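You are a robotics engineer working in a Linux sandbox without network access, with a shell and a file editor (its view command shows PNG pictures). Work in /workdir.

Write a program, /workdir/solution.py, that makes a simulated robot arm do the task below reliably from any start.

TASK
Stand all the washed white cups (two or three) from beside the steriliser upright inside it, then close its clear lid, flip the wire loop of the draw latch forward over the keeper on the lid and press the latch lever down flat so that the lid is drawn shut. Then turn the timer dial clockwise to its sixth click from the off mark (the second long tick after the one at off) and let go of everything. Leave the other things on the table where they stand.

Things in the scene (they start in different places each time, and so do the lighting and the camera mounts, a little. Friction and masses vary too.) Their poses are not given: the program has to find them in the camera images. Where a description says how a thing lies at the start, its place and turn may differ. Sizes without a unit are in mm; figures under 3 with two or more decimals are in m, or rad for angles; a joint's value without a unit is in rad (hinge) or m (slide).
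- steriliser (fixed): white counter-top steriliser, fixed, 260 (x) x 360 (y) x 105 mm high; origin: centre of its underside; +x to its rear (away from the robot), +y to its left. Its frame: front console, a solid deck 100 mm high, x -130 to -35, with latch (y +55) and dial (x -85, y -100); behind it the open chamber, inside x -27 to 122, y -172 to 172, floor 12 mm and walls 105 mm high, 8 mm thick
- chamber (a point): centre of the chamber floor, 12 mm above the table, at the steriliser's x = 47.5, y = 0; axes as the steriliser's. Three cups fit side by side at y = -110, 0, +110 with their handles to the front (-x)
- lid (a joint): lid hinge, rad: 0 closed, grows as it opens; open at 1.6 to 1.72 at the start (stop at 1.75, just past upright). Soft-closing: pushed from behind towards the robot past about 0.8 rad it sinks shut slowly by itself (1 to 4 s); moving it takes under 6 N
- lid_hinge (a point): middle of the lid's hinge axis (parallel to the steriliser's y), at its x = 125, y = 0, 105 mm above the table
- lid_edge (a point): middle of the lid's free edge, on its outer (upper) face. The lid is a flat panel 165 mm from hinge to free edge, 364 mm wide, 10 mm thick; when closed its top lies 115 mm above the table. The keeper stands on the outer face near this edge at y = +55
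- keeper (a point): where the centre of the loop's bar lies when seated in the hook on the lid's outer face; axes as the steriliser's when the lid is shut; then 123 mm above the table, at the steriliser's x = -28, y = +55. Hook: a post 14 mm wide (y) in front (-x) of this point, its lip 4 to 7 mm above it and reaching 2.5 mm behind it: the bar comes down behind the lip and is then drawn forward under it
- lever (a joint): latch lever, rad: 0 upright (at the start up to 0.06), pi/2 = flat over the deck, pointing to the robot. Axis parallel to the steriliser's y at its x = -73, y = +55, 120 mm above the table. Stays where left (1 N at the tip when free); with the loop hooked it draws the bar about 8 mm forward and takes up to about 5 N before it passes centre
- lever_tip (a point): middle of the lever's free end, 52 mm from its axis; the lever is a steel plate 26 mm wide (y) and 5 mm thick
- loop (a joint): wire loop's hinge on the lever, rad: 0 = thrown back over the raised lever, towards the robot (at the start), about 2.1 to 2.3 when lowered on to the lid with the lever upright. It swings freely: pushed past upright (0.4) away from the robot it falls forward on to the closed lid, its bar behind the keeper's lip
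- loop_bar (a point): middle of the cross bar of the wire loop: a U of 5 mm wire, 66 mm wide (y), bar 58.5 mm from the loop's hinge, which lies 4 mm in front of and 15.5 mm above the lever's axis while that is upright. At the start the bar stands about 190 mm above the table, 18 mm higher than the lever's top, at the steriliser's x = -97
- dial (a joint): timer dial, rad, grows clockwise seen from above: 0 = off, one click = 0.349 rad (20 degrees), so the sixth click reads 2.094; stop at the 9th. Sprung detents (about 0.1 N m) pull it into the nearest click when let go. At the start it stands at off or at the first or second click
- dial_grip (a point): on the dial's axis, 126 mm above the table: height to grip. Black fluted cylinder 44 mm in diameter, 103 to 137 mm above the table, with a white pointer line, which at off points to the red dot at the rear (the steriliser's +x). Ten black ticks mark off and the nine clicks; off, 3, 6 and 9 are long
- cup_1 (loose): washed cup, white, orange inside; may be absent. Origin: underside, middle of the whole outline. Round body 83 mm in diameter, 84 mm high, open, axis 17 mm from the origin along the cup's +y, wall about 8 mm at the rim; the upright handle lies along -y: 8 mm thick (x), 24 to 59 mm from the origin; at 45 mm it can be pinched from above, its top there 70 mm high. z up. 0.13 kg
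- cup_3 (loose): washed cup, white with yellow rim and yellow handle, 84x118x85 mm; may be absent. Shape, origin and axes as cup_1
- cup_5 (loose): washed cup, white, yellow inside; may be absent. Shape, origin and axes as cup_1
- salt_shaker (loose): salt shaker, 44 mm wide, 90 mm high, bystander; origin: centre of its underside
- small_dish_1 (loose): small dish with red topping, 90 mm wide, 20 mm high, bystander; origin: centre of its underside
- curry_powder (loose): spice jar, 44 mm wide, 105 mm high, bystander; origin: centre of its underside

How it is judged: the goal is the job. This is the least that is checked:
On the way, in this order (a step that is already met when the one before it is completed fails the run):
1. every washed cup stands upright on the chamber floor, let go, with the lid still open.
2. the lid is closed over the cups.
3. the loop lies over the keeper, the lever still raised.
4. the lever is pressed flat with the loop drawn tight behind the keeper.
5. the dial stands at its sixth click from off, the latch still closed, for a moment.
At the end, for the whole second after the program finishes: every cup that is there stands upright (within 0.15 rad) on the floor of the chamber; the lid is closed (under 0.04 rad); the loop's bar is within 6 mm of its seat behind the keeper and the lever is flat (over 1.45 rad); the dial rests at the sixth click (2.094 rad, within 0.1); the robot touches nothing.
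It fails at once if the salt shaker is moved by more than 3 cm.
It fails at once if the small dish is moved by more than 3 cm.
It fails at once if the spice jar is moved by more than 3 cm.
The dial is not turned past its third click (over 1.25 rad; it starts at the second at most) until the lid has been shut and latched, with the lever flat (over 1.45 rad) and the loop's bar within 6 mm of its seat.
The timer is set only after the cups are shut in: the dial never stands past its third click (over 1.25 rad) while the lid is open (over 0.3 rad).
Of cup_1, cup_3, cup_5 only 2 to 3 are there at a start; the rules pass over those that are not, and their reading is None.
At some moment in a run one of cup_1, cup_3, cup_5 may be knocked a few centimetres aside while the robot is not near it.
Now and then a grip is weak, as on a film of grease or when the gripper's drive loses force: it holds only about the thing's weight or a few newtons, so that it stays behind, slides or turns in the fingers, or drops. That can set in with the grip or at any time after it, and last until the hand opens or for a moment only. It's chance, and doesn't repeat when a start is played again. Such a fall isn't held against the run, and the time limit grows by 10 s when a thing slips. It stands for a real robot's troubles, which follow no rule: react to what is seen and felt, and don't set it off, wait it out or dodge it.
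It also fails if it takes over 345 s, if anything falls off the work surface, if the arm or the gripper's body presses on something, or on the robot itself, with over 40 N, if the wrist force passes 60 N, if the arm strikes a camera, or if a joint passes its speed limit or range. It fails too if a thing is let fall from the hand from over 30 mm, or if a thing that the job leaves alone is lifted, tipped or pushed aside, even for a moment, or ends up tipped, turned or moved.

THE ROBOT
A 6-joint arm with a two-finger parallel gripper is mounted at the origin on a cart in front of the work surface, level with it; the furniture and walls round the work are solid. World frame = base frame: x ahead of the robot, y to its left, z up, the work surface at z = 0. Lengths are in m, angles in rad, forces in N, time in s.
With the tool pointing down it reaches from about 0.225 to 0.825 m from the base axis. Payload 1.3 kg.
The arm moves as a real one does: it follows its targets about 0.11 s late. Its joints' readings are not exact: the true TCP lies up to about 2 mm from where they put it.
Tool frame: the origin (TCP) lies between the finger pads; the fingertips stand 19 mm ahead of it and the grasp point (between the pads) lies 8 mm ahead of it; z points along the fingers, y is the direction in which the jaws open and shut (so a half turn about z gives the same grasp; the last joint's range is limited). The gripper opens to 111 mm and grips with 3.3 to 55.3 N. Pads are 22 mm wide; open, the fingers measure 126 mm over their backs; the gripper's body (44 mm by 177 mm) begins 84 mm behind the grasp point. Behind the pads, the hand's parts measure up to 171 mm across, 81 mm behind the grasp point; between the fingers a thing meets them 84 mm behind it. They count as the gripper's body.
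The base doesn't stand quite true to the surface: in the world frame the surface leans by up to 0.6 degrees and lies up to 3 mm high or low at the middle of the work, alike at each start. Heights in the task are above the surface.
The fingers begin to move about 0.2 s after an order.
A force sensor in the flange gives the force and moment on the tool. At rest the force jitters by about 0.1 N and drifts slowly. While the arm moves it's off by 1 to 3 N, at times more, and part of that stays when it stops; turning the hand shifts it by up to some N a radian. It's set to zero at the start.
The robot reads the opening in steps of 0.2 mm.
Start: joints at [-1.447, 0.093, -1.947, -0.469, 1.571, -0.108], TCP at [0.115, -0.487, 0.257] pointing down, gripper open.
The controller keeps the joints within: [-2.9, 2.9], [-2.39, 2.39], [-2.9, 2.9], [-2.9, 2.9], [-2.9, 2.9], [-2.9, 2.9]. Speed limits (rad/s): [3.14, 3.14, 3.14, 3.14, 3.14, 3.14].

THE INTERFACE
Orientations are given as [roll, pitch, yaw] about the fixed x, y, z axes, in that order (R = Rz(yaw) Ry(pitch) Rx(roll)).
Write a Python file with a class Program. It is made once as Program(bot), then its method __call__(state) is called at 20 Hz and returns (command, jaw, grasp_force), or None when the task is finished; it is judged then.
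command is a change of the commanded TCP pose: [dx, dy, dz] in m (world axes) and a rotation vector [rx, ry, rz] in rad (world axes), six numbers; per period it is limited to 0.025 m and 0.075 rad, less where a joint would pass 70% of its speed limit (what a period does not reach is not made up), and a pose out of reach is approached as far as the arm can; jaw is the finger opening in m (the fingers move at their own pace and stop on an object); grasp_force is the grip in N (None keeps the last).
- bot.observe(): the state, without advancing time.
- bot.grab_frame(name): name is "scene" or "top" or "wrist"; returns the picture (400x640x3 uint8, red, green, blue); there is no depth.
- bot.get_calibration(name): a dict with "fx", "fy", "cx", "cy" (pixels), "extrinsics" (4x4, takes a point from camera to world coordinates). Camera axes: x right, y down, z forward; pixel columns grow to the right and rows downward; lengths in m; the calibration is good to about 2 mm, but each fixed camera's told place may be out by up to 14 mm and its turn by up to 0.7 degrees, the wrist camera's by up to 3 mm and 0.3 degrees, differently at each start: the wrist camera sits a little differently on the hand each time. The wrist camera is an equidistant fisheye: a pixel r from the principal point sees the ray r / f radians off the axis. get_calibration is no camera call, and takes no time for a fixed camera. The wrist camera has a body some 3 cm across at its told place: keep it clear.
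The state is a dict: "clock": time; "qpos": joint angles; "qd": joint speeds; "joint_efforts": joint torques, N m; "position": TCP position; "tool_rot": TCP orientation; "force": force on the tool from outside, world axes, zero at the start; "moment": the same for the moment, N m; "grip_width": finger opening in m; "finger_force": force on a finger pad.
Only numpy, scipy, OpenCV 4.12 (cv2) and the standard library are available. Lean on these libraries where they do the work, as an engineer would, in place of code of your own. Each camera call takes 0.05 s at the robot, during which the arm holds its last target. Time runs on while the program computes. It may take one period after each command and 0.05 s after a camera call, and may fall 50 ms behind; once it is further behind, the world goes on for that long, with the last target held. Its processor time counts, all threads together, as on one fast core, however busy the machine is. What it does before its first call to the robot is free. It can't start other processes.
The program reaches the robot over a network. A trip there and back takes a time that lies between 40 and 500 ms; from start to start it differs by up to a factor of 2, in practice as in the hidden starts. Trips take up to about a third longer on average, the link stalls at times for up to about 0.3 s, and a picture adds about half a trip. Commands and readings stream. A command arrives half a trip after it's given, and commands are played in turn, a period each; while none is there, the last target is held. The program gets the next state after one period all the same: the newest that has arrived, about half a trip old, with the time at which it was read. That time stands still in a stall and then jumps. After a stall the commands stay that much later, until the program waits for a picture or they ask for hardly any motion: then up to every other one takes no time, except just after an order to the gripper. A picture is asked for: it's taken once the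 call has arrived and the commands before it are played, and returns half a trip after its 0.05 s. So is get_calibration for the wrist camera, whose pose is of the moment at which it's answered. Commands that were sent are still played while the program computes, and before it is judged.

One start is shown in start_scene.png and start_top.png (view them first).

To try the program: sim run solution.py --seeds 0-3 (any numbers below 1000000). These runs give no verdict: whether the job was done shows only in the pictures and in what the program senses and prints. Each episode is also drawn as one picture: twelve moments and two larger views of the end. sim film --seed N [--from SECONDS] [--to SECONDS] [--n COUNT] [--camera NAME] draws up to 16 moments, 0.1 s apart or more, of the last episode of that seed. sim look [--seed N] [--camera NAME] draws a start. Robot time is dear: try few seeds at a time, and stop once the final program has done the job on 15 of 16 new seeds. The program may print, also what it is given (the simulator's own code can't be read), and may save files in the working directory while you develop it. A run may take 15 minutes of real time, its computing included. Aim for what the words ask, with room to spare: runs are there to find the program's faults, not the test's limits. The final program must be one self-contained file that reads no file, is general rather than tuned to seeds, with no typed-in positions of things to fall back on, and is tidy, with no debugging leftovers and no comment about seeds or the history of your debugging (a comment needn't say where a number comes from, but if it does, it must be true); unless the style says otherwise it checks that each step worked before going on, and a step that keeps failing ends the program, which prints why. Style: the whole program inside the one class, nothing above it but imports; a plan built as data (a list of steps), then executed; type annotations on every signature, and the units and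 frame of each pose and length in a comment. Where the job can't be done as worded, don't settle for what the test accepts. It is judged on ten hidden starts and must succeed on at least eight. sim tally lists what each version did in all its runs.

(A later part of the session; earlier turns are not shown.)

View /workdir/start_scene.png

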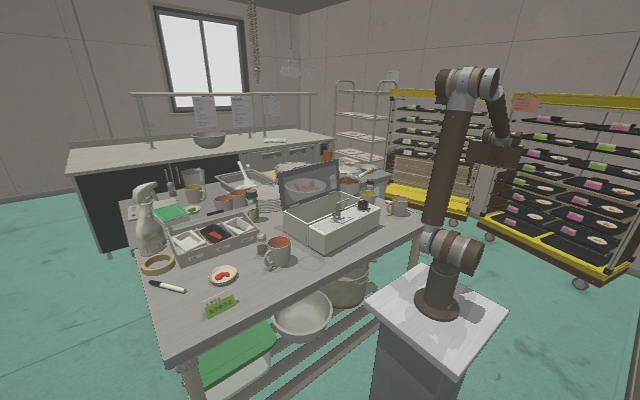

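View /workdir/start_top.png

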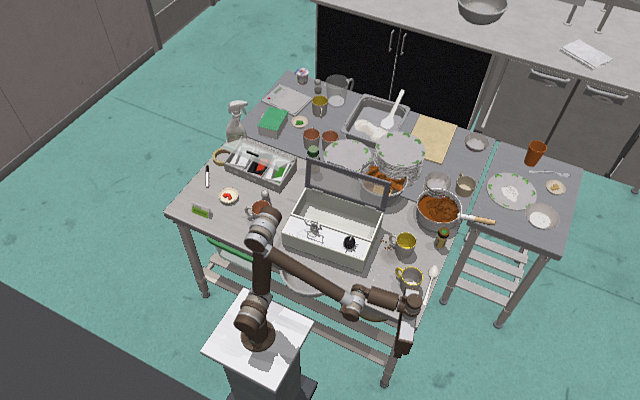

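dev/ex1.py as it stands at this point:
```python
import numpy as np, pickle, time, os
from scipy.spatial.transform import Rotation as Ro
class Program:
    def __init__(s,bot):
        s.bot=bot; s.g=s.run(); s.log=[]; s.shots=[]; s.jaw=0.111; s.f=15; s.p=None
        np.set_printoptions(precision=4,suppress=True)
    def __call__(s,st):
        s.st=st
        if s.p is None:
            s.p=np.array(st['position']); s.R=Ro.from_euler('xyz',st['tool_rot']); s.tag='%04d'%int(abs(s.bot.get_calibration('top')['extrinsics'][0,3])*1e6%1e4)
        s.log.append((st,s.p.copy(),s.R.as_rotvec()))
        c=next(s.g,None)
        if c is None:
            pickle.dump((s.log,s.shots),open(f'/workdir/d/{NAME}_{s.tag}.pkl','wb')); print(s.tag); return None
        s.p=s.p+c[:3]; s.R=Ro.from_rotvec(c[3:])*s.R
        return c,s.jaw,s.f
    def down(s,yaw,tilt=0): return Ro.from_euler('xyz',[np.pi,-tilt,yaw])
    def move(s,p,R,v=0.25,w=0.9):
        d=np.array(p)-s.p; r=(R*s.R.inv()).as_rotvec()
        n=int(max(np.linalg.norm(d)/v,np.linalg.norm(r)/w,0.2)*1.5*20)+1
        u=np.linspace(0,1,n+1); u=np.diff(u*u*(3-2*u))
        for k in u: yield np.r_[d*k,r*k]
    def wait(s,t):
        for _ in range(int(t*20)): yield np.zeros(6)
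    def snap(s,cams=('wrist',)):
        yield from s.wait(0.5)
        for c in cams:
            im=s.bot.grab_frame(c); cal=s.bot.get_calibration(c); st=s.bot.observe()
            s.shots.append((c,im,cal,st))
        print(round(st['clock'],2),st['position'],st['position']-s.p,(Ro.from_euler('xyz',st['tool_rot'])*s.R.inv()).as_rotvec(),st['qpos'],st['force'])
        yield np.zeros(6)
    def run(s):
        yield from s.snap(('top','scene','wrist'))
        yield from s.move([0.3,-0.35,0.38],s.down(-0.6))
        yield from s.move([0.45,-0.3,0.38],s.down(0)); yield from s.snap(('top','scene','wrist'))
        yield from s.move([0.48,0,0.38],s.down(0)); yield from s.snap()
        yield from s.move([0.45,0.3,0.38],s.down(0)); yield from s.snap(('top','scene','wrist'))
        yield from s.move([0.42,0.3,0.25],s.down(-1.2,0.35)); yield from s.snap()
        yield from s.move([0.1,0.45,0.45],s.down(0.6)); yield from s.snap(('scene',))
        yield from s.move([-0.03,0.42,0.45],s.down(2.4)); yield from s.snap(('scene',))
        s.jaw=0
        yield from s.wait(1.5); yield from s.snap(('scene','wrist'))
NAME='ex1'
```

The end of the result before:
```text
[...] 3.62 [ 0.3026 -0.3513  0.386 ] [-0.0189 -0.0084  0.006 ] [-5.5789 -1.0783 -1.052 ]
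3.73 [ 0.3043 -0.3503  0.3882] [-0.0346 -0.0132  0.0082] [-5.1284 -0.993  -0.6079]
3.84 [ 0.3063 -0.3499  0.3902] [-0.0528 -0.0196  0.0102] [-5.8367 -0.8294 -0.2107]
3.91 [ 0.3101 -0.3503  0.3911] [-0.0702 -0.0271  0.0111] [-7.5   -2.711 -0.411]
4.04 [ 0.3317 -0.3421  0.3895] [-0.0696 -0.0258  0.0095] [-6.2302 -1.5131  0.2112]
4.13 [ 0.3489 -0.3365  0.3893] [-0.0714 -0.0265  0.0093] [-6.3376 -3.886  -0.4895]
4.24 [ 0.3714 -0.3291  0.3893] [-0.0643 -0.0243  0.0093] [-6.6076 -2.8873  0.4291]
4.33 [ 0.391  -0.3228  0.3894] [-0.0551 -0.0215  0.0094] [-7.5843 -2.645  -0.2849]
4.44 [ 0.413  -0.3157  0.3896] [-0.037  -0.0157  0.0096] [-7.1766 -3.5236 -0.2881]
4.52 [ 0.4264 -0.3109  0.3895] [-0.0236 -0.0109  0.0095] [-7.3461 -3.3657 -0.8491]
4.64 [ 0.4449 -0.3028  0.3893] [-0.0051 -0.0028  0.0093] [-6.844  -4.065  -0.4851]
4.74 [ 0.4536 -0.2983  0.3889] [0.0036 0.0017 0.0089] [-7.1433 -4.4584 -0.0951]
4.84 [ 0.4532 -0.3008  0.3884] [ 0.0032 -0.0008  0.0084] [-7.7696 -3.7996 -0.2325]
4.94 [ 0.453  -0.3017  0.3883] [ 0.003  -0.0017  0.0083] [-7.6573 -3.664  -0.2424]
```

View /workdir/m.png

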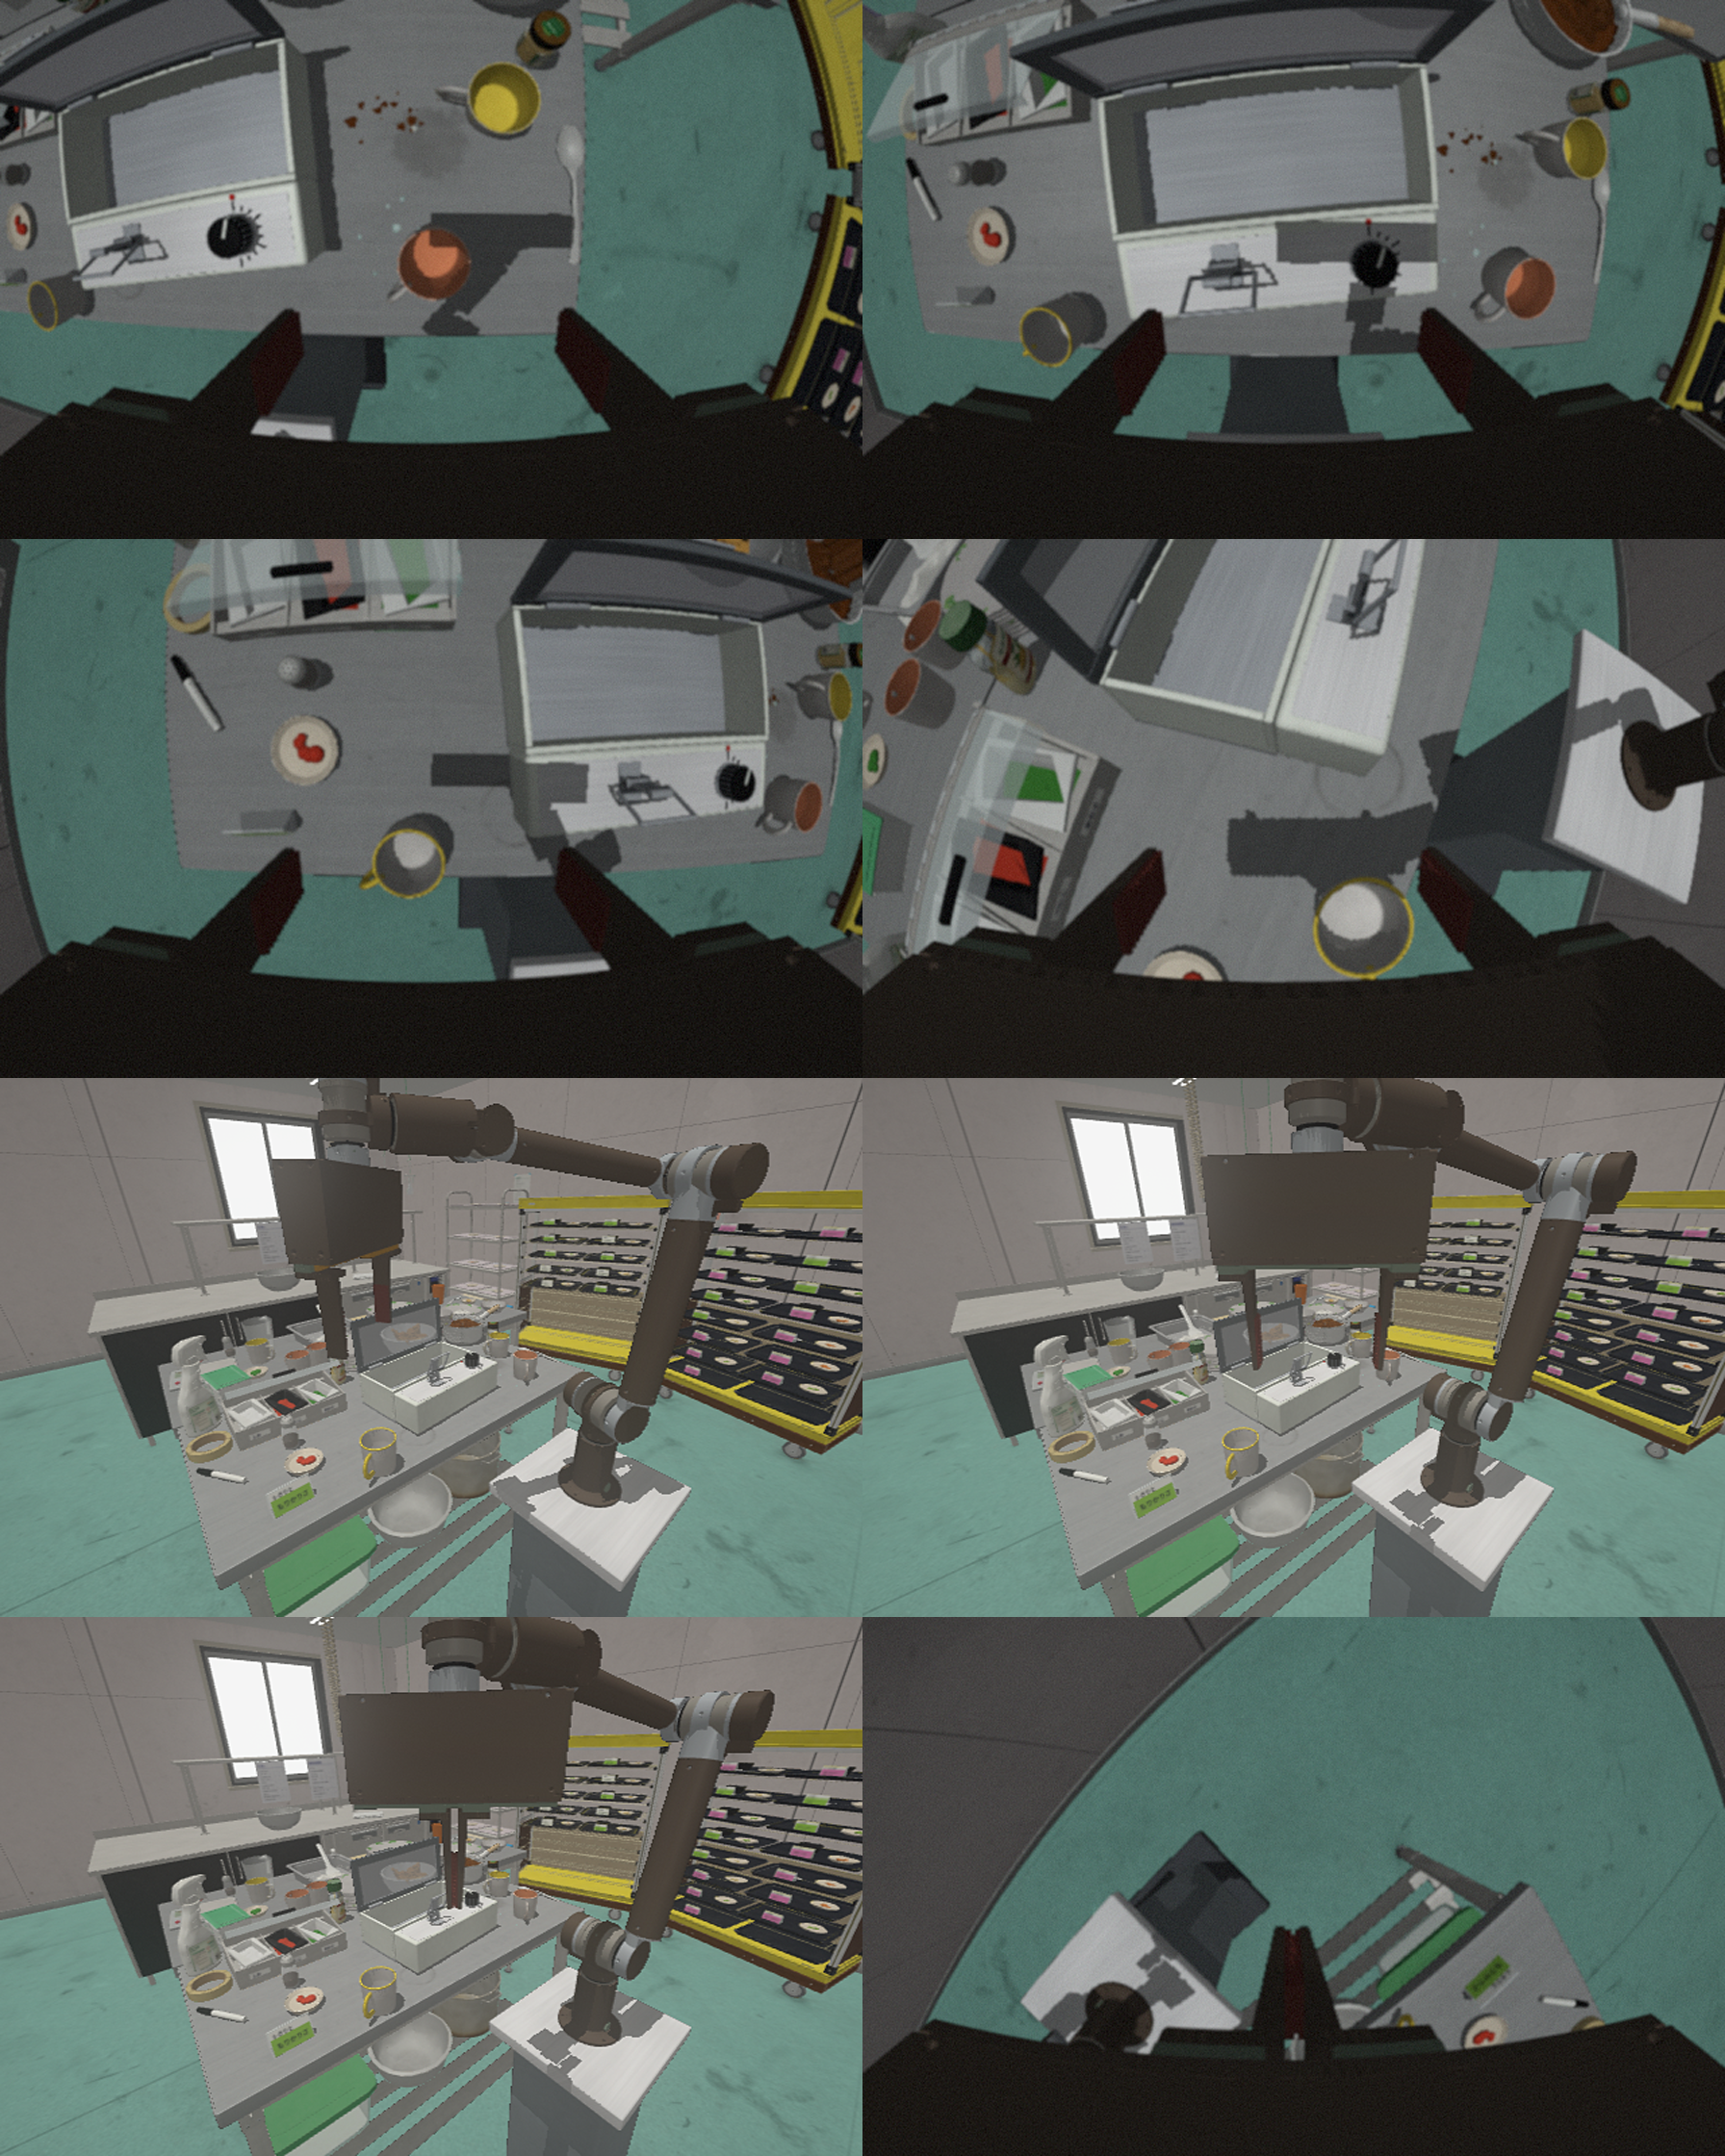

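```bash
cd /workdir; cat > dev/geo.py <<'E'
import pickle,sys,cv2,numpy as np
from scipy.spatial.transform import Rotation as Ro
def proj(cal,P,fish=True):
    T=cal['extrinsics']; c=(P-T[:3,3])@T[:3,:3]
    if not fish: return np.stack([cal['cx']+cal['fx']*c[...,0]/c[...,2],cal['cy']+cal['fy']*c[...,1]/c[...,2]],-1)
    r=np.hypot(c[...,0],c[...,1])+1e-12; k=np.arctan2(r,c[...,2])/r
    return np.stack([cal['cx']+cal['fx']*k*c[...,0],cal['cy']+cal['fy']*k*c[...,1]],-1)
def ortho(im,cal,x0,x1,y0,y1,z,res,fish=True):
    X,Y=np.meshgrid(np.arange(x1,x0,-res),np.arange(y1,y0,-res),indexing='ij')
    uv=proj(cal,np.stack([X,Y,X*0+z],-1),fish).astype(np.float32)
    return cv2.remap(im,uv,None,cv2.INTER_CUBIC)
E
python3 -c "
import sys; sys.path.insert(0,'dev')
from geo import *
np.set_printoptions(precision=4,suppress=True,linewidth=150)
log,sh=pickle.load(open('d/ex1_5782.pkl','rb'))
o=[ortho(sh[i][1],sh[i][2],0.25,0.75,-0.55,0.55,0.1,0.001)[:,:,::-1] for i in (5,6,9)]
for c,im,cal,st in sh:
  if c=='wrist':
    R=Ro.from_euler('xyz',st['tool_rot']); T=cal['extrinsics']
    print(R.inv().apply(T[:3,3]-st['position']),(R.inv()*Ro.from_matrix(T[:3,:3])).as_euler('xyz'))
a=np.vstack(o)
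z=lambda i,x,y,w,h,k:cv2.resize(sh[i][1][y:y+h,x:x+w,::-1],None,fx=k,fy=k,interpolation=cv2.INTER_CUBIC)
b=np.vstack([z(12,240,110,200,120,3.5),z(13,250,240,70,55,10),z(5,280,30,140,106,5)])
b=cv2.resize(b,(700,a.shape[0]))
cv2.imwrite('m.png',np.hstack([a,b]))
"
```

View /workdir/m.png

```text
[ 0.0684 -0.0005 -0.1451] [-0.244  -0.0007  1.572 ]
[ 0.0684 -0.0005 -0.1451] [-0.244  -0.0007  1.572 ]
[ 0.0684 -0.0005 -0.1451] [-0.2439 -0.0007  1.572 ]
[ 0.0684 -0.0005 -0.1451] [-0.2439 -0.0007  1.572 ]
[ 0.0684 -0.0005 -0.1451] [-0.2439 -0.0007  1.572 ]
[ 0.0684 -0.0005 -0.1451] [-0.2439 -0.0007  1.572 ]
```

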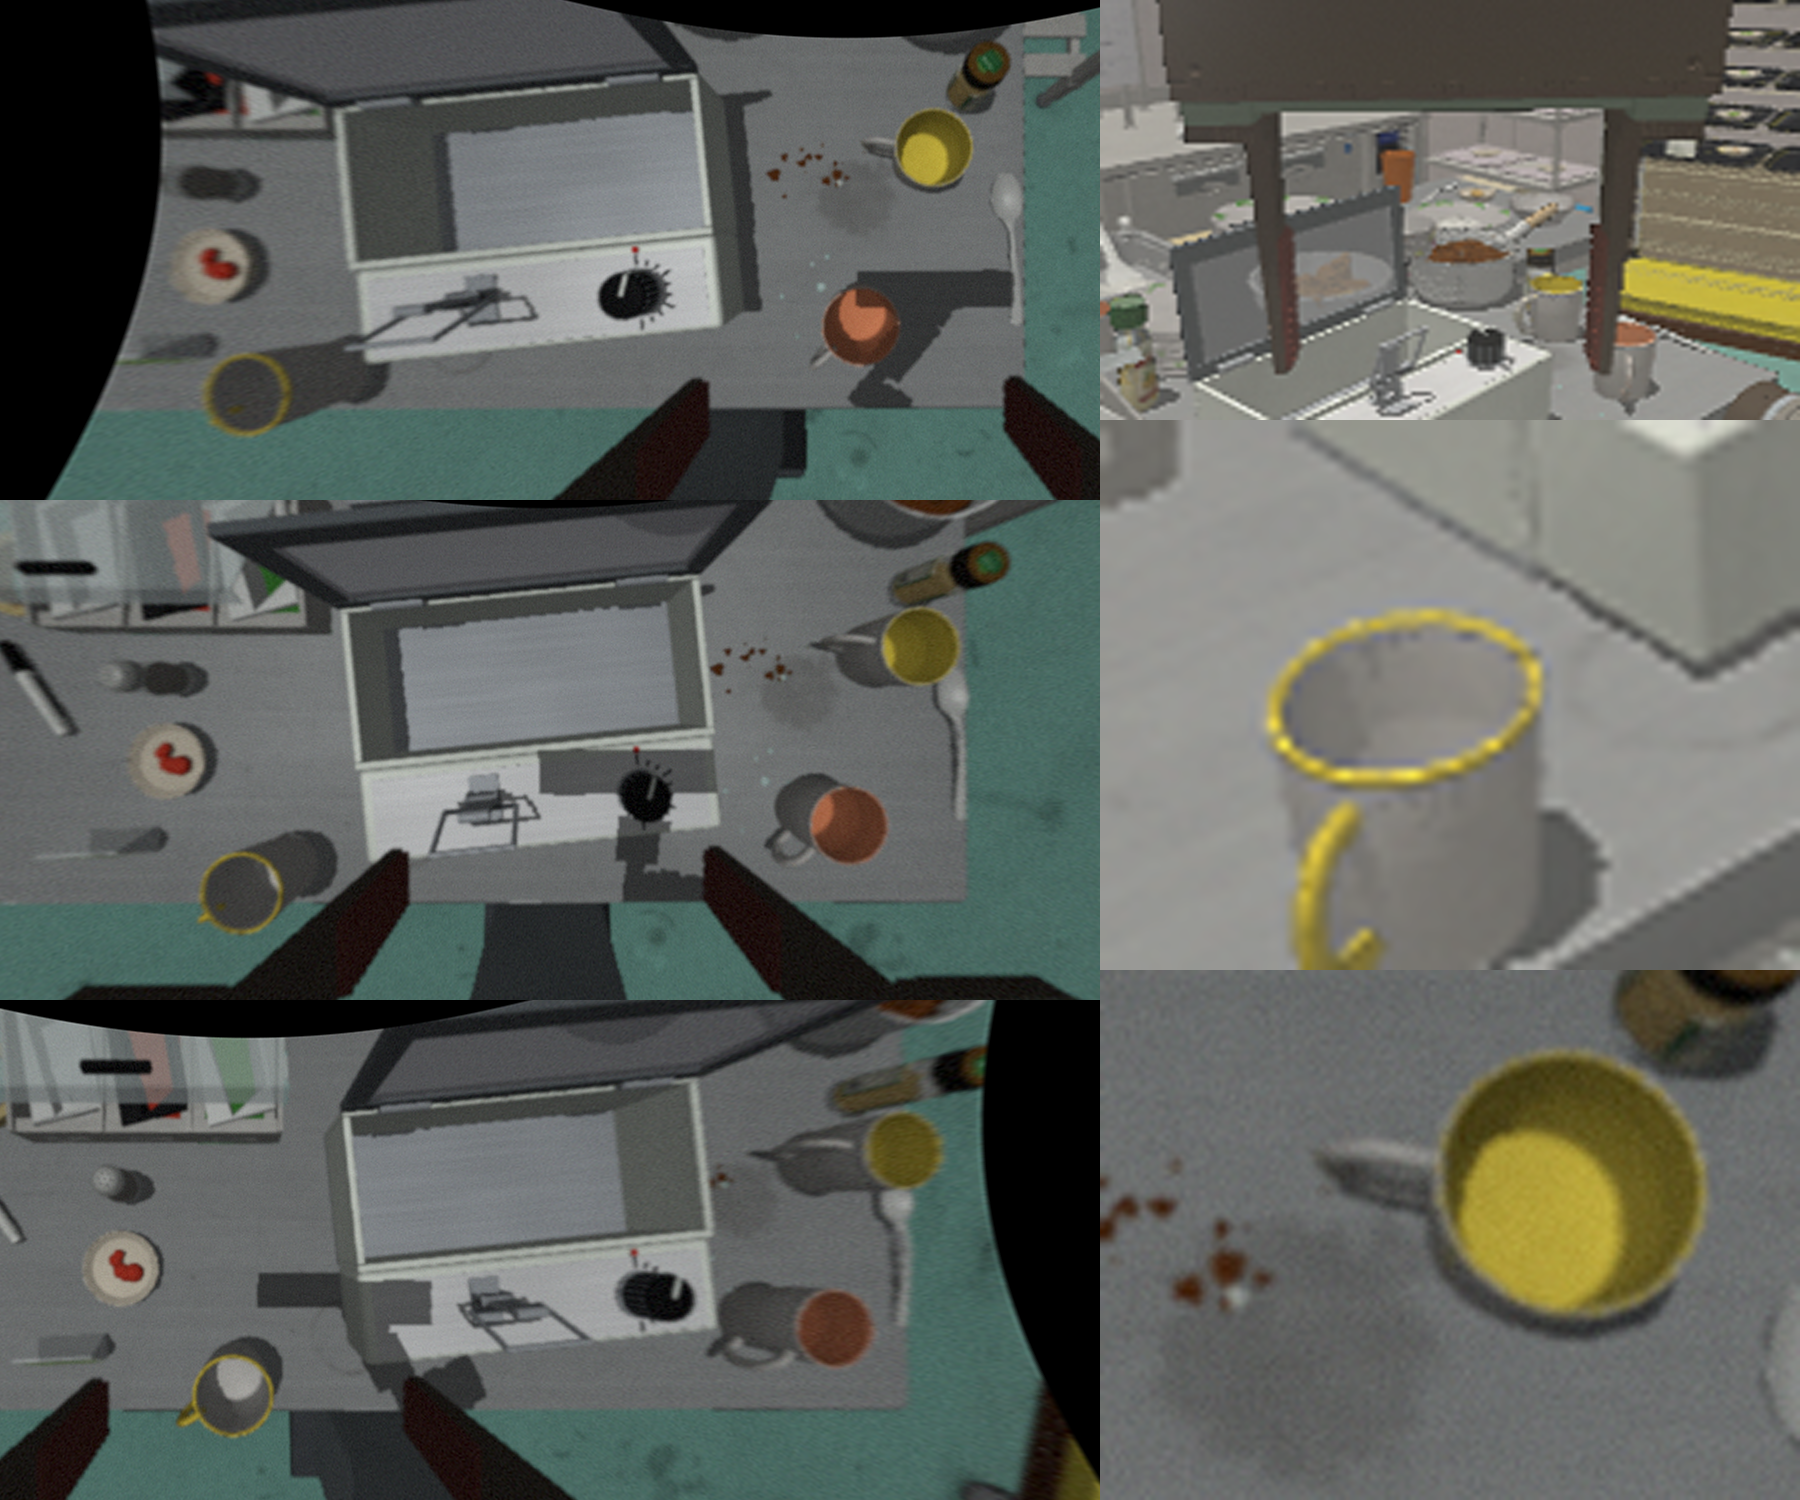

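```bash
cd /workdir; cat > dev/kin.py <<'E'
import pickle,numpy as np
from scipy.spatial.transform import Rotation as Ro
from scipy.optimize import least_squares
np.set_printoptions(precision=4,suppress=True,linewidth=150)
log,sh=pickle.load(open('d/ex1_5782.pkl','rb'))
Q=np.array([l[0]['qpos'] for l in log]);P=np.array([l[0]['position'] for l in log]);R=Ro.from_euler('xyz',[l[0]['tool_rot'] for l in log])
Pl=Ro.from_euler('z',-Q[:,0]).apply(P); Z=Ro.from_euler('z',-Q[:,0]).apply(R.apply([0,0,1]))
for sg in (1,-1):
  a=sg*Q[:,1]; b=sg*(Q[:,1]-Q[:,2]); c=sg*(Q[:,1]-Q[:,2]+Q[:,3])
  A=np.zeros((len(Q),3,10))
  for k,t in enumerate((a,b,c)):
    A[:,0,2*k]=np.sin(t);A[:,2,2*k]=np.cos(t);A[:,0,2*k+1]=np.cos(t);A[:,2,2*k+1]=-np.sin(t)
  A[:,:,6]=Z;A[:,0,7]=1;A[:,1,8]=1;A[:,2,9]=1
  x,*_=np.linalg.lstsq(A.reshape(-1,10),Pl.ravel(),rcond=None);print(sg,x,np.abs(A@x-Pl).max())
print(np.c_[Q,Z][::60])
E
python3 dev/kin.py
```

```text
1 [ 0.4106 -0.      0.3373  0.      0.1582 -0.      0.2049  0.      0.0537  0.2061] 8.881784197001252e-16
-1 [-0.4573 -0.0145  0.2922  0.0822  0.2835  0.2653  0.205   1.0769  0.0537  0.7177] 0.023871141139227392
[[-1.4509  0.1044 -1.9483 -0.4588  1.565  -0.1077 -0.023  -0.0058 -0.9997]
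 [-0.839  -0.0136 -1.6607 -0.0964  1.5842 -0.5172  0.0201  0.0134 -0.9997]
 [-0.115  -0.0506 -1.7004 -0.1039  1.5778 -0.121   0.0248  0.007  -0.9997]
 [ 0.4868  0.1012 -1.5455 -0.1002  1.5585  0.4963  0.0243 -0.0123 -0.9996]
 [ 0.6793  0.1501 -1.8422 -0.3275  1.2226  1.787  -0.0881 -0.3412 -0.9359]
 [ 1.2321 -0.0956 -1.5341  0.1116  1.5595  0.6275  0.0207 -0.0113 -0.9997]
 [ 1.4825 -0.1874 -1.6034  0.1399  1.5832 -0.8599  0.0149  0.0124 -0.9998]]
```

```bash
cd /workdir; cat > solution.py <<'E'
from typing import Any, Callable, Generator, NamedTuple, Optional

import cv2
import numpy as np
from scipy.optimize import least_squares
from scipy.spatial.transform import Rotation


class Program:
    """Loads the cups into the steriliser, shuts and latches its lid and sets its timer.

    Lengths are in m, angles in rad, forces in N and times in s throughout. Frames:
      world  the robot's base: x ahead, y left, z up.
      box    the steriliser: origin in the middle of its underside, x to its rear, y left, z up.
      tool   origin at the TCP, z along the fingers, y along the jaws, x towards the camera.
    A hand pose is [x, y, z, yaw, lean] in the world frame: the TCP, the heading of the tool's
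    x axis, and the angle by which the fingers point ahead of straight down along that heading.
    """

    # A motion yields one command a period and may return a result.
    Motion = Generator[np.ndarray, None, Any]

    class Failed(Exception):
        """A step did not work; the message says why."""

    class Step(NamedTuple):
        name: str
        action: Callable[[], Generator]
        tries: int

    class View(NamedTuple):
        light: np.ndarray  # brightness, 0 to 255
        warm: np.ndarray  # (red - blue) / brightness: high on orange and yellow
        green: np.ndarray  # (green - the larger of red and blue) / brightness
        camera: np.ndarray  # 4x4, camera to world, as told (m)

    class Cup(NamedTuple):
        rim: np.ndarray  # centre of the rim (m, world)
        handle: float  # heading of the handle (rad, world)

    PERIOD = 0.05  # s

    # Hand (m, tool frame).
    TIP = 0.019  # fingertips ahead of the TCP
    GRASP = 0.008  # grasp point ahead of the TCP
    PAD = 0.011  # half a finger's width
    FINGER = 0.010  # a finger's thickness
    OPEN = 0.111  # widest opening
    ARM_OFFSET = 0.054  # the wrist lies this far to the left of the arm's plane
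    WRIST_RANGE = 2.65  # rad, the part of the last joint's range that is planned with

    # Cup (m).
    CUP_RADIUS = 0.0415
    CUP_HEIGHT = 0.084
    HANDLE_REACH = 0.076  # from the cup's axis
    GRIP_DEPTH = 0.028  # grasp point below the rim
    LEAN = 0.24  # rad; leaning the hand keeps its camera clear of the open lid

    # Steriliser (m, box frame).
    FLOOR = 0.012
    DECK = 0.100
    WALL = 0.105
    CHAMBER = (-0.027, 0.122, 0.172)  # inside: front x, rear x, half width
    SLOTS = (0.108, 0.0, -0.108)  # y of the cups
    LID_HINGE = np.array([0.125, 0.0, 0.105])
    LEVER_AXIS = np.array([-0.073, 0.055, 0.120])
    DIAL_TOP = np.array([-0.085, -0.100, 0.137])
    DIAL_RADIUS = 0.022
    CLICK = 0.349  # rad
    # Bright edges seen from above: both ends, and the direction towards the bright side.
    EDGES = (
        ((-0.020, 0.172, 0.105), (0.115, 0.172, 0.105), (0, 1, 0)),
        ((-0.020, 0.180, 0.105), (0.115, 0.180, 0.105), (0, -1, 0)),
        ((-0.020, -0.172, 0.105), (0.115, -0.172, 0.105), (0, -1, 0)),
        ((-0.020, -0.180, 0.105), (0.115, -0.180, 0.105), (0, 1, 0)),
        ((-0.027, -0.165, 0.105), (-0.027, 0.165, 0.105), (-1, 0, 0)),
        ((0.122, -0.165, 0.105), (0.122, 0.165, 0.105), (1, 0, 0)),
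        ((-0.130, -0.165, 0.100), (-0.130, 0.165, 0.100), (1, 0, 0)),
    )

    # The stretch of the work surface that is searched: x from, x to, y from, y to (m, world).
    AREA = (0.24, 0.80, -0.62, 0.62)
    TRAVEL = 0.33  # m, world; TCP height that clears the open lid

    def __init__(self, bot: Any) -> None:
        self.bot = bot
        self.state: dict = {}
        self.pose = np.zeros(5)  # commanded hand pose
        self.jaw = self.OPEN  # commanded opening (m)
        self.grip = 20.0  # N
        self.lens = np.zeros(3)  # wrist camera: f, cx, cy (pixels)
        self.mount = np.eye(4)  # camera to tool, as told (m)
        self.mount_fix = np.eye(4)  # true camera to told camera (m)
        self.box = np.eye(4)  # box to world (m)
        self.cups: list[np.ndarray] = []  # rim centres of the cups still to load (m, world)
        self.loaded: list[np.ndarray] = []  # rim centres of the cups in the chamber (m, world)
        self.bystanders: list[np.ndarray] = []  # tops of the tall jars (m, world)
        self.run = self.execute(self.plan())

    def __call__(self, state: dict) -> Optional[tuple[np.ndarray, float, float]]:
        self.state = state
        command = next(self.run, None)
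        return None if command is None else (command, self.jaw, self.grip)

    # ------------------------------------------------------------------ plan

    def plan(self) -> list[Step]:
        return []

    def execute(self, plan: list[Step]) -> Motion:
        yield

    # -------------------------------------------------------------- geometry

    @staticmethod
    def frame(shift: np.ndarray, turn: np.ndarray) -> np.ndarray:
        """4x4 transform from a shift (m) and roll, pitch and yaw (rad)."""
        matrix = np.eye(4)
        matrix[:3, :3] = Rotation.from_euler("xyz", turn).as_matrix()
        matrix[:3, 3] = shift
        return matrix

    @staticmethod
    def apply(matrix: np.ndarray, points: Any) -> np.ndarray:
        return np.asarray(points) @ matrix[:3, :3].T + matrix[:3, 3]

    @staticmethod
    def heading(angle: Any) -> np.ndarray:
        """Level unit vectors at the given angles (rad) from x."""
        return np.stack([np.cos(angle), np.sin(angle), np.zeros_like(angle)], -1)

    @staticmethod
    def wrap(angle: Any) -> Any:
        return (angle + np.pi) % (2 * np.pi) - np.pi

    # ---------------------------------------------------------------- vision

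    def make_view(self, picture: np.ndarray, camera: np.ndarray) -> View:
        red, green, blue = cv2.split(cv2.GaussianBlur(picture.astype(np.float32), (0, 0), 0.6))
        light = (red + green + blue) / 3
        return self.View(light, (red - blue) / (light + 15),
                         (green - np.maximum(red, blue)) / (light + 15), camera)

    def project(self, camera: np.ndarray, points: np.ndarray) -> np.ndarray:
        """Fisheye pixels of points (m) given in the frame that `camera` maps to."""
        local = (points - camera[:3, 3]) @ camera[:3, :3]
        radius = np.hypot(local[..., 0], local[..., 1]) + 1e-9
        scale = self.lens[0] * np.arctan2(radius, local[..., 2]) / radius
        return local[..., :2] * scale[..., None] + self.lens[1:]

    def sample(self, view: View, image: np.ndarray, points: np.ndarray) -> np.ndarray:
        """Values of one of a view's images at a 2-D array of points (m, world); NaN outside."""
        pixels = self.project(view.camera @ self.mount_fix, points).astype(np.float32)
        return cv2.remap(image, pixels, None, cv2.INTER_LINEAR, borderValue=np.nan)

    def grid(self, area: tuple, height: float, cell: float) -> np.ndarray:
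        """Level grid of points over x from, x to, y from, y to (m, world)."""
        x, y = np.meshgrid(np.arange(area[0], area[1], cell), np.arange(area[2], area[3], cell),
                           indexing="ij")
        return np.stack([x, y, np.full_like(x, height)], -1)

    def edge_points(self, spacing: float) -> tuple[np.ndarray, np.ndarray]:
        """Points along the steriliser's edges (m, box) and the directions to their bright side."""
        points, normals = [], []
        for start, end, normal in self.EDGES:
            count = int(np.linalg.norm(np.subtract(end, start)) / spacing)
            points.append(np.linspace(start, end, count))
            normals.append(np.tile(normal, (count, 1)))
        return np.vstack(points), np.vstack(normals).astype(float)

    def find_box(self, view: View) -> tuple[float, np.ndarray]:
        """Match score (0 to 1) and rough pose (box to world) of the steriliser in a top view."""
        cell, half = 0.003, 80  # m; template size in cells each way
        grid = self.grid(self.AREA, self.WALL, cell)
        light = np.log(np.nan_to_num(self.sample(view, view.light, grid), nan=80.0) + 10)
        slopes = [np.clip(np.gradient(light, axis=axis), -0.1, 0.1) for axis in (0, 1)]
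        points, normals = self.edge_points(cell)
        best = (0.0, np.eye(4))
        for yaw in np.arange(-0.7, 0.7, 0.02):
            turn = self.frame(np.zeros(3), [0, 0, yaw])
            cells = np.rint(self.apply(turn, points)[:, :2] / cell).astype(int) + half
            score = np.zeros_like(light)
            for axis, slope in enumerate(slopes):
                template = np.zeros((2 * half + 1,) * 2, np.float32)
                np.add.at(template, tuple(cells.T), self.apply(turn, normals)[:, axis])
                score += cv2.filter2D(slope, -1, template, borderType=cv2.BORDER_CONSTANT)
            peak = np.unravel_index(score.argmax(), score.shape)
            value = float(score[peak]) / (0.1 * len(points))
            if value > best[0]:
                best = (value, self.frame(grid[peak] * (1, 1, 0), [0, 0, yaw]))
        return best

    def strongest_rise(self, view: View, image: np.ndarray, points: np.ndarray,
                       normals: np.ndarray, reach: float, least: float) -> tuple[np.ndarray, np.ndarray]:
        """Where the image rises most along each normal, within `reach` (m) of each point.

        Returns the places (m, world) and whether the rise over 2 mm exceeds `least` there.
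        """
        offsets = np.arange(-reach - 0.001, reach + 0.0011, 0.00025)
        values = self.sample(view, image, points[:, None] + offsets[:, None] * normals[:, None])
        rise = np.nan_to_num(values[:, 8:] - values[:, :-8])
        peak = rise.argmax(1)
        found = (rise.max(1) > least) & (peak > 0) & (peak < rise.shape[1] - 1)
        return points + offsets[peak + 4, None] * normals, found

    def fit_box(self, views: list[View]) -> float:
        """Refines the steriliser's pose and the camera's seat on the hand from the edges seen.

        Returns the share of the edge points that agree with the result.
        """
        points, normals = self.edge_points(0.008)
        start = self.box
        spread = np.repeat([0.05, 0.003, 0.006, 0.2, 0.002, 0.003], [2, 1, 2, 1, 3, 3])  # m, rad
        guess = np.zeros(12)
        for reach in (0.007, 0.004, 0.003):
            seen = []
            for view in views:
                world_normals = normals @ self.box[:3, :3].T
                places, found = self.strongest_rise(view, view.light, self.apply(self.box, points),
                                                    world_normals, reach, 12)
                camera = view.camera @ self.mount_fix
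                pixels = self.project(camera, places[found])
                along = self.project(camera, places[found] + 0.001 * np.cross(
                    world_normals[found], self.box[:3, 2])) - pixels
                across = along[:, ::-1] * (1, -1) / np.linalg.norm(along, axis=1, keepdims=True)
                seen.append((view.camera, points[found], pixels, across))

            def errors(x: np.ndarray) -> np.ndarray:
                box, fix = start @ self.frame(x[:3], x[3:6]), self.frame(x[6:9], x[9:])
                misses = [((self.project(camera @ fix, self.apply(box, model)) - pixels) * across).sum(1)
                          for camera, model, pixels, across in seen]
                return np.concatenate(misses)

            def costs(x: np.ndarray) -> np.ndarray:
                miss = errors(x)
                return np.r_[miss / (1 + miss ** 2) ** 0.25, 3 * x / spread]

            guess = least_squares(costs, guess, x_scale=spread, max_nfev=12).x
            self.box = start @ self.frame(guess[:3], guess[3:6])
            self.mount_fix = self.frame(guess[6:9], guess[9:])
        self.err = errors(guess)
        return float((np.abs(errors(guess)) < 1).sum()) / (len(points) * len(views))

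    def find_rims(self, view: View, area: tuple, height: float) -> list[tuple[float, np.ndarray]]:
        """Scores (0 to 1) and centres (m, world) of the orange or yellow rims at a height (m)."""
        cell = 0.002  # m
        grid = self.grid(area, height, cell)
        warm = np.nan_to_num(self.sample(view, view.warm, grid))
        inner = cv2.dilate(warm, np.ones((3, 3), np.uint8))
        votes = np.zeros_like(warm)
        directions = self.heading(np.linspace(0, 2 * np.pi, 32, endpoint=False))
        for direction in directions:
            inside, outside = (np.rint(-radius / cell * direction[:2]).astype(int)
                               for radius in (0.037, 0.047))
            votes += np.roll(inner, inside, (0, 1)) - np.roll(warm, outside, (0, 1)) > 0.25
        votes = cv2.GaussianBlur(votes / len(directions), (0, 0), 0.8)
        rims = []
        while votes.max() > 0.5:
            peak = np.unravel_index(votes.argmax(), votes.shape)
            rims.append((float(votes[peak]), grid[peak]))
            votes[np.linalg.norm(grid - grid[peak], axis=2) < 0.07] = 0
        return rims
E
cat > dev/t1.py <<'E'
import sys,time; sys.path[:0]=['dev','.']
from geo import *
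from solution import Program
np.set_printoptions(precision=4,suppress=True,linewidth=150)
log,sh=pickle.load(open('d/ex1_5782.pkl','rb'))
P=Program(None); c=sh[5][2]; P.lens=np.array([c['fx'],c['cx'],c['cy']])
V=[P.make_view(sh[i][1],sh[i][2]['extrinsics']) for i in (5,6,9,10)]
for v in V:
    t=time.time(); s,b=P.find_box(v); print(s,b[:3,3],np.arctan2(b[1,0],b[0,0]),time.time()-t)
    print(P.find_rims(v,P.AREA,0.084))
P.box=P.find_box(V[1])[1]
t=time.time();print(P.fit_box(V),time.time()-t,np.median(abs(P.err)))
for m in (P.box,P.mount_fix): print(m[:3,3],Ro.from_matrix(m[:3,:3]).as_euler('xyz'))
E
python3 dev/t1.py
```

```text
0.7976436241000306 [0.531 0.019 0.   ] 0.10000000000000074 0.944990873336792
[(0.9998251795768738, array([ 0.42 , -0.31 ,  0.084])), (0.99970543384552, array([ 0.604, -0.386,  0.084])), (0.7523276209831238, array([0.35 , 0.326, 0.084])), (0.6064561605453491, array([ 0.278, -0.092,  0.084])), (0.5841470956802368, array([ 0.278, -0.53 ,  0.084]))]
0.8247897578220741 [0.531 0.019 0.   ] 0.10000000000000074 0.9682741165161133
[(0.9998710751533508, array([ 0.42 , -0.31 ,  0.084])), (0.9983603954315186, array([ 0.604, -0.384,  0.084])), (0.8290199041366577, array([0.352, 0.32 , 0.084])), (0.6722418665885925, array([ 0.784, -0.412,  0.084]))]
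0.6473835215849035 [0.528 0.022 0.   ] 0.10000000000000074 0.9317119121551514
[(0.9997010827064514, array([ 0.418, -0.306,  0.084])), (0.9996487498283386, array([ 0.602, -0.38 ,  0.084])), (0.8672242760658264, array([0.35 , 0.318, 0.084])), (0.6171044707298279, array([0.278, 0.51 , 0.084])), (0.5766238570213318, array([0.278, 0.07 , 0.084])), (0.5306391716003418, array([ 0.276, -0.542,  0.084]))]
0.3733014873429841 [0.531 0.019 0.   ] 0.12000000000000076 1.0111424922943115
[(0.8899056315422058, array([0.35 , 0.318, 0.084]))]
0.6631016042780749 0.2644028663635254 0.5708138102487595
[ 0.5332  0.0182 -0.0034] [ 0.0008 -0.0044  0.1061]
[-0.0005 -0.0003 -0.0014] [ 0.0001  0.0026 -0.0038]
```

```bash
cd /workdir; python3 - <<'E'
s=open('solution.py').read()
s=s.replace("(red - blue) / (light + 15),\n","(np.minimum(red, 2 * green) - blue) / (light + 15),\n")
s=s.replace('''    def execute(self, plan: list[Step]) -> Motion:
        yield
''','''    def execute(self, plan: list[Step]) -> Motion:
        for step in plan:
            for attempt in range(1, step.tries + 1):
                try:
                    yield from step.action()
                    break
                except self.Failed as reason:
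                    print(f"{self.state['clock']:.0f} s: {step.name}, try {attempt}: {reason}")
            else:
                print(f"Giving up: could not {step.name}.")
                yield from self.settle()
                return
        print(f"Done after {self.state['clock']:.0f} s.")
''')
s+='''
    # ---------------------------------------------------------------- motion

    @staticmethod
    def orientation(pose: np.ndarray) -> Rotation:
        return Rotation.from_euler("xyz", [np.pi, -pose[4], pose[3]])

    def hand_at(self, point: np.ndarray, yaw: float, lean: float = 0.0, ahead: float = 0.0) -> np.ndarray:
        """Hand pose that has `point` (m, world) on the tool's axis, `ahead` (m) of the TCP."""
        pose = np.r_[point, yaw, lean]
        pose[:3] -= self.orientation(pose).apply([0, 0, ahead])
        return pose

    def tips_at(self, point: Any, turn: float = 0.0) -> np.ndarray:
        """Upright hand pose with the fingertips at `point` (m, box), turned (rad) from the box's x."""
        return self.hand_at(self.apply(self.box, point), self.box_yaw() + turn, 0.0, self.TIP)

    def box_yaw(self) -> float:
        return float(np.arctan2(self.box[1, 0], self.box[0, 0]))

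    def read_pose(self) -> np.ndarray:
        """The hand pose as the arm reads it."""
        _, pitch, yaw = self.state["tool_rot"]
        return np.r_[self.state["position"], self.pose[3] + self.wrap(yaw - self.pose[3]), -pitch]

    def wait(self, duration: float) -> Motion:
        for _ in range(round(duration / self.PERIOD)):
            yield np.zeros(6)

    def move(self, *poses: np.ndarray, speed: float = 0.25, turn_rate: float = 1.0,
             stop: Optional[Callable[[], bool]] = None) -> Motion:
        """Moves smoothly through hand poses (m/s, rad/s); returns True if `stop` cut it short."""
        corners = np.vstack([self.pose, *poses])
        legs = np.diff(corners, axis=0)
        times = np.r_[0, np.cumsum(np.maximum(np.linalg.norm(legs[:, :3], axis=1) / speed,
                                              np.linalg.norm(legs[:, 3:], axis=1) / turn_rate) + 1e-6)]
        ticks = np.linspace(0, times[-1], int(times[-1] / self.PERIOD) + 2)
        ramp = np.hanning(9)[1:-1]
        steps = [np.convolve(np.diff(np.interp(ticks, times, axis)), ramp / ramp.sum())
                 for axis in corners.T]
        for step in np.transpose(steps):
            if stop is not None and stop():
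                return True
            before, self.pose = self.orientation(self.pose), self.pose + step
            yield np.r_[step[:3], (self.orientation(self.pose) * before.inv()).as_rotvec()]
        return False

    def settle(self, stop: Optional[Callable[[], bool]] = None) -> Motion:
        """Waits for the arm to be read at rest at its target; returns True if `stop` came first."""
        calm, clock = 0, self.state["clock"]
        for _ in range(round(2.0 / self.PERIOD)):
            yield np.zeros(6)
            if stop is not None and stop():
                return True
            if self.state["clock"] > clock:
                clock, miss = self.state["clock"], np.abs(self.read_pose() - self.pose)
                there = miss[:3].max() < 0.0015 and miss[3:].max() < 0.01
                calm = calm + 1 if there and np.abs(self.state["qd"]).max() < 0.03 else 0
                if calm >= 3:
                    break
        return False

    def pushed(self, limit: float) -> Callable[[], bool]:
        """A test of whether the force on the hand has changed by `limit` (N) from now."""
        rest = np.array(self.state["force"])
        return lambda: bool(np.linalg.norm(self.state["force"] - rest) > limit)

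    def feel(self, *poses: np.ndarray, speed: float, limit: float) -> Motion:
        """Moves until a force (N) is met, then eases back to where that was; returns whether it was."""
        yield from self.settle()
        stop = self.pushed(limit)
        touched = (yield from self.move(*poses, speed=speed, stop=stop)) or (yield from self.settle(stop))
        if touched:
            yield from self.move(np.r_[self.state["position"], self.pose[3:]], speed=0.1)
        return touched

    def rise(self, height: float) -> Motion:
        """Moves straight up to at least a TCP height (m, world)."""
        if self.pose[2] < height - 0.001:
            yield from self.move(np.r_[self.pose[:2], height, self.pose[3:]])

    def travel(self, pose: np.ndarray, height: float = TRAVEL) -> Motion:
        """Goes to a hand pose by way of a safe TCP height (m, world)."""
        yield from self.move(np.r_[self.pose[:2], max(height, self.pose[2]), self.pose[3:]],
                             np.r_[pose[:2], max(height, pose[2]), pose[3:]], pose)

    def set_jaw(self, opening: float) -> Motion:
        """Orders an opening (m) and waits until the fingers have reached it or stopped on something."""
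        self.jaw = opening
        widths = [self.state["grip_width"]]
        clock = self.state["clock"]
        for _ in range(round(4.0 / self.PERIOD)):
            yield np.zeros(6)
            if self.state["clock"] > clock:
                clock = self.state["clock"]
                widths.append(self.state["grip_width"])
                stalled = len(widths) > 5 and np.ptp(widths[-5:]) < 0.0003
                if abs(widths[-1] - opening) < 0.001 or stalled and widths[0] - widths[-1] > 0.002:
                    return

    def look(self) -> Motion:
        """Returns the wrist camera's view once the arm is at rest."""
        yield from self.settle()
        picture = self.bot.grab_frame("wrist")
        return self.make_view(picture, self.tool_frame(self.bot.observe()) @ self.mount)

    def tool_frame(self, state: dict) -> np.ndarray:
        return self.frame(state["position"], state["tool_rot"])

    def camera_over(self, point: np.ndarray, yaw: float, height: float) -> np.ndarray:
        """Upright hand pose at a TCP height (m) with the camera above `point` (m, world)."""
        return np.r_[(point - self.mount[0, 3] * self.heading(yaw))[:2], height, yaw, 0.0]

    # ----------------------------------------------------------------- steps

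    def wake(self) -> Motion:
        """Reads the wrist camera's calibration and takes up the arm's pose."""
        told = self.bot.get_calibration("wrist")
        self.lens = np.array([told["fx"], told["cx"], told["cy"]])
        self.mount = np.linalg.inv(self.tool_frame(self.bot.observe())) @ told["extrinsics"]
        self.pose = self.read_pose()
        yield from self.rise(self.pose[2] + 0.1)
        yield from self.settle()
        self.pose = self.read_pose()
'''
open('solution.py','w').write(s)
E
cat > dev/rec.txt <<'E'

import pickle as _pk
_P=Program
class _Bot:
    def __init__(s,bot,o): s.b=bot; s.o=o
    def observe(s): return s.b.observe()
    def get_calibration(s,n): return s.b.get_calibration(n)
    def grab_frame(s,n):
        import sys
        im=s.b.grab_frame(n); o=s.o; st=s.b.observe()
        o.shots.append(dict(im=im,cam=o.tool_frame(st)@o.mount,st=st,box=o.box.copy(),fix=o.mount_fix.copy(),lens=o.lens,who=sys._getframe(2).f_code.co_name,cups=list(o.cups))); return im
class _Rec(_P):
    def __init__(s,bot):
        np.set_printoptions(precision=4,suppress=True,linewidth=160)
        s.shots=[]; s.log=[]
        s.tag='%05d'%int(abs(bot.get_calibration('top')['extrinsics'][0,3])*1e7%1e5)
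        super().__init__(_Bot(bot,s))
    def __call__(s,st):
        import traceback
        try: r=super().__call__(st)
        except Exception: print(traceback.format_exc()); r=None
        g=s.run; names=[]
        while g is not None and hasattr(g,'gi_code'): names.append(g.gi_code.co_name); g=g.gi_yieldfrom
        s.log.append((st,s.pose.copy(),s.jaw,'/'.join(names[1:])))
        if r is None:
            _pk.dump((s.log,s.shots),open(f'/workdir/d/{NAME}_{s.tag}.pkl','wb')); print('tag',s.tag)
        return r
E
cat > dev/ex2.txt <<'E'
NAME='ex2'
class Program(_Rec):
    def plan(s): return [s.Step('wake',s.wake,1),s.Step('go',s.go,1)]
    def go(s):
        V=[]
        for y in (-0.33,0,0.33):
            yield from s.travel(np.array([0.44,y,0.42,0,0])); V.append((yield from s.look()))
        sc,s.box=s.find_box(V[1]); print(sc)
        for t in (0.9,-0.9):
            yield from s.travel(s.camera_over(s.apply(s.box,[-0.03,0,0]),s.box_yaw()+t,0.33)); V.append((yield from s.look()))
        print(s.fit_box(V))
        for m in (s.box,s.mount_fix): print(m[:3,3],Rotation.from_matrix(m[:3,:3]).as_euler('xyz'))
        for v in (V[0],V[2]):
            for sc,c in s.find_rims(v,s.AREA,0.084):
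                print(sc,c)
                if sc>0.7 and c[1]*v.camera[1,3]>0:
                    s.cups=[c]
                    yield from s.travel(s.camera_over(c,np.arctan2(c[1],c[0])*0.5,0.24)); yield from s.look()
        if not FULL: return
        s.jaw=0
        def lid(a): return s.tips_at(s.LID_HINGE+[-0.14*np.cos(a)+0.01*np.sin(a)+s.PAD,-0.02,0.14*np.sin(a)+0.01*np.cos(a)])
        yield from s.travel(s.camera_over(s.apply(s.box,s.LEVER_AXIS),s.box_yaw(),0.25)); yield from s.look()
        yield from s.travel(lid(1.9))
        print((yield from s.feel(*[lid(a) for a in np.linspace(1.9,0.6,14)],speed=0.07,limit=15)))
        yield from s.travel(s.camera_over(s.apply(s.box,s.LEVER_AXIS),s.box_yaw(),0.25),0.27)
        yield from s.look(); yield from s.wait(3); yield from s.look()
        y=0.055
        yield from s.travel(s.tips_at([-0.13,y,0.18]),0.24)
        print((yield from s.feel(s.tips_at([-0.062,y,0.18]),speed=0.04,limit=8)))
        yield from s.travel(s.camera_over(s.apply(s.box,s.LEVER_AXIS),s.box_yaw(),0.22),0.22); yield from s.look()
        yield from s.travel(s.tips_at([-0.05,y,0.16]),0.22)
        def lev(a,r): return s.tips_at(s.LEVER_AXIS+[-r*np.sin(a)+0.0025*np.cos(a)+s.PAD,0,r*np.cos(a)+0.0025*np.sin(a)])
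        print((yield from s.feel(*[lev(a,0.04+0.004*a) for a in np.linspace(0,1.45,12)],speed=0.025,limit=15)))
        print((yield from s.feel(lev(1.65,0.046),speed=0.005,limit=8)), s.apply(np.linalg.inv(s.box),s.state['position']))
        yield from s.travel(s.camera_over(s.apply(s.box,s.LEVER_AXIS),s.box_yaw(),0.22),0.22); yield from s.look()
        s.jaw=0.06
        yield from s.travel(s.camera_over(s.apply(s.box,s.DIAL_TOP),s.box_yaw(),0.19),0.19); yield from s.look()
        g=s.DIAL_TOP*(1,1,0)+(0,0,0.119)
        yield from s.travel(s.tips_at(g,0.7),0.19); yield from s.look()
        s.grip=12
        yield from s.set_jaw(0); yield from s.look()
        yield from s.move(s.tips_at(g,0.7-4*s.CLICK),turn_rate=0.5); yield from s.settle()
        yield from s.set_jaw(0.06)
        yield from s.travel(s.camera_over(s.apply(s.box,s.DIAL_TOP),s.box_yaw(),0.19),0.19); yield from s.look()
FULL=True
E
cat solution.py dev/rec.txt dev/ex2.txt > dev/ex2.py; sim run dev/ex2.py --seeds 2-3
```

```text
seed 2: ran (69.9 s, 0.8 s of it while the program computed)
  peaks (forces smoothed over 0.04 s; joint_speed as a share of its limit): {'wrist_N': 16.62, 'joint_speed': 0.36}
  printed:
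    0.7511989369111902
    0.6727272727272727
    [ 0.5437  0.0514 -0.0044] [-0.0002 -0.0076 -0.1218]
    [-0.0012 -0.0006 -0.0021] [-0.0004 -0.     -0.0068]
    0.9987055063247681 [ 0.604 -0.364  0.084]
    0.7588276267051697 [0.39  0.364 0.084]
    0.5953826308250427 [ 0.278 -0.132  0.084]
    0.532543957233429 [ 0.278 -0.542  0.084]
    0.9567514061927795 [ 0.6   -0.362  0.084]
    0.875918447971344 [0.39  0.36  0.084]
    0.569329023361206 [0.278 0.53  0.084]
    0.5384749174118042 [0.278 0.122 0.084]
    0.525625467300415 [ 0.278 -0.574  0.084]
    False
    False
    False
    True [-0.1073  0.0552  0.1451]
    Done after 68 s.
    tag 23705
seed 3: ran (69.45 s, 0.77 s of it while the program computed)
  peaks (forces smoothed over 0.04 s; joint_speed as a share of its limit): {'wrist_N': 17.28, 'joint_speed': 0.36}
  printed:
    0.8076297535615808
    0.7754010695187166
    [ 0.5391 -0.0172 -0.0036] [ 0.0014 -0.0059  0.0257]
    [-0.0004  0.0008 -0.0015] [-0.0007  0.0011 -0.0041]
    0.9999642968177795 [ 0.488 -0.312  0.084]
    0.9998698830604553 [0.394 0.274 0.084]
    0.855990469455719 [ 0.596 -0.344  0.084]
    0.6639454960823059 [ 0.276 -0.128  0.084]
    0.5861117243766785 [ 0.278 -0.546  0.084]
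    0.9998036026954651 [ 0.488 -0.312  0.084]
    0.9996869564056396 [0.394 0.266 0.084]
    0.7675158977508545 [ 0.594 -0.34   0.084]
    0.6240507364273071 [0.278 0.534 0.084]
    0.5836207270622253 [0.28  0.118 0.084]
    0.5171829462051392 [ 0.278 -0.57   0.084]
    False
    False
    False
    True [-0.1074  0.055   0.1439]
    Done after 68 s.
    tag 81131
seed 2 drawn, picture: /workdir/pics/film_4_2.png
seed 3 drawn, picture: /workdir/pics/film_4_3.png
2 run
```

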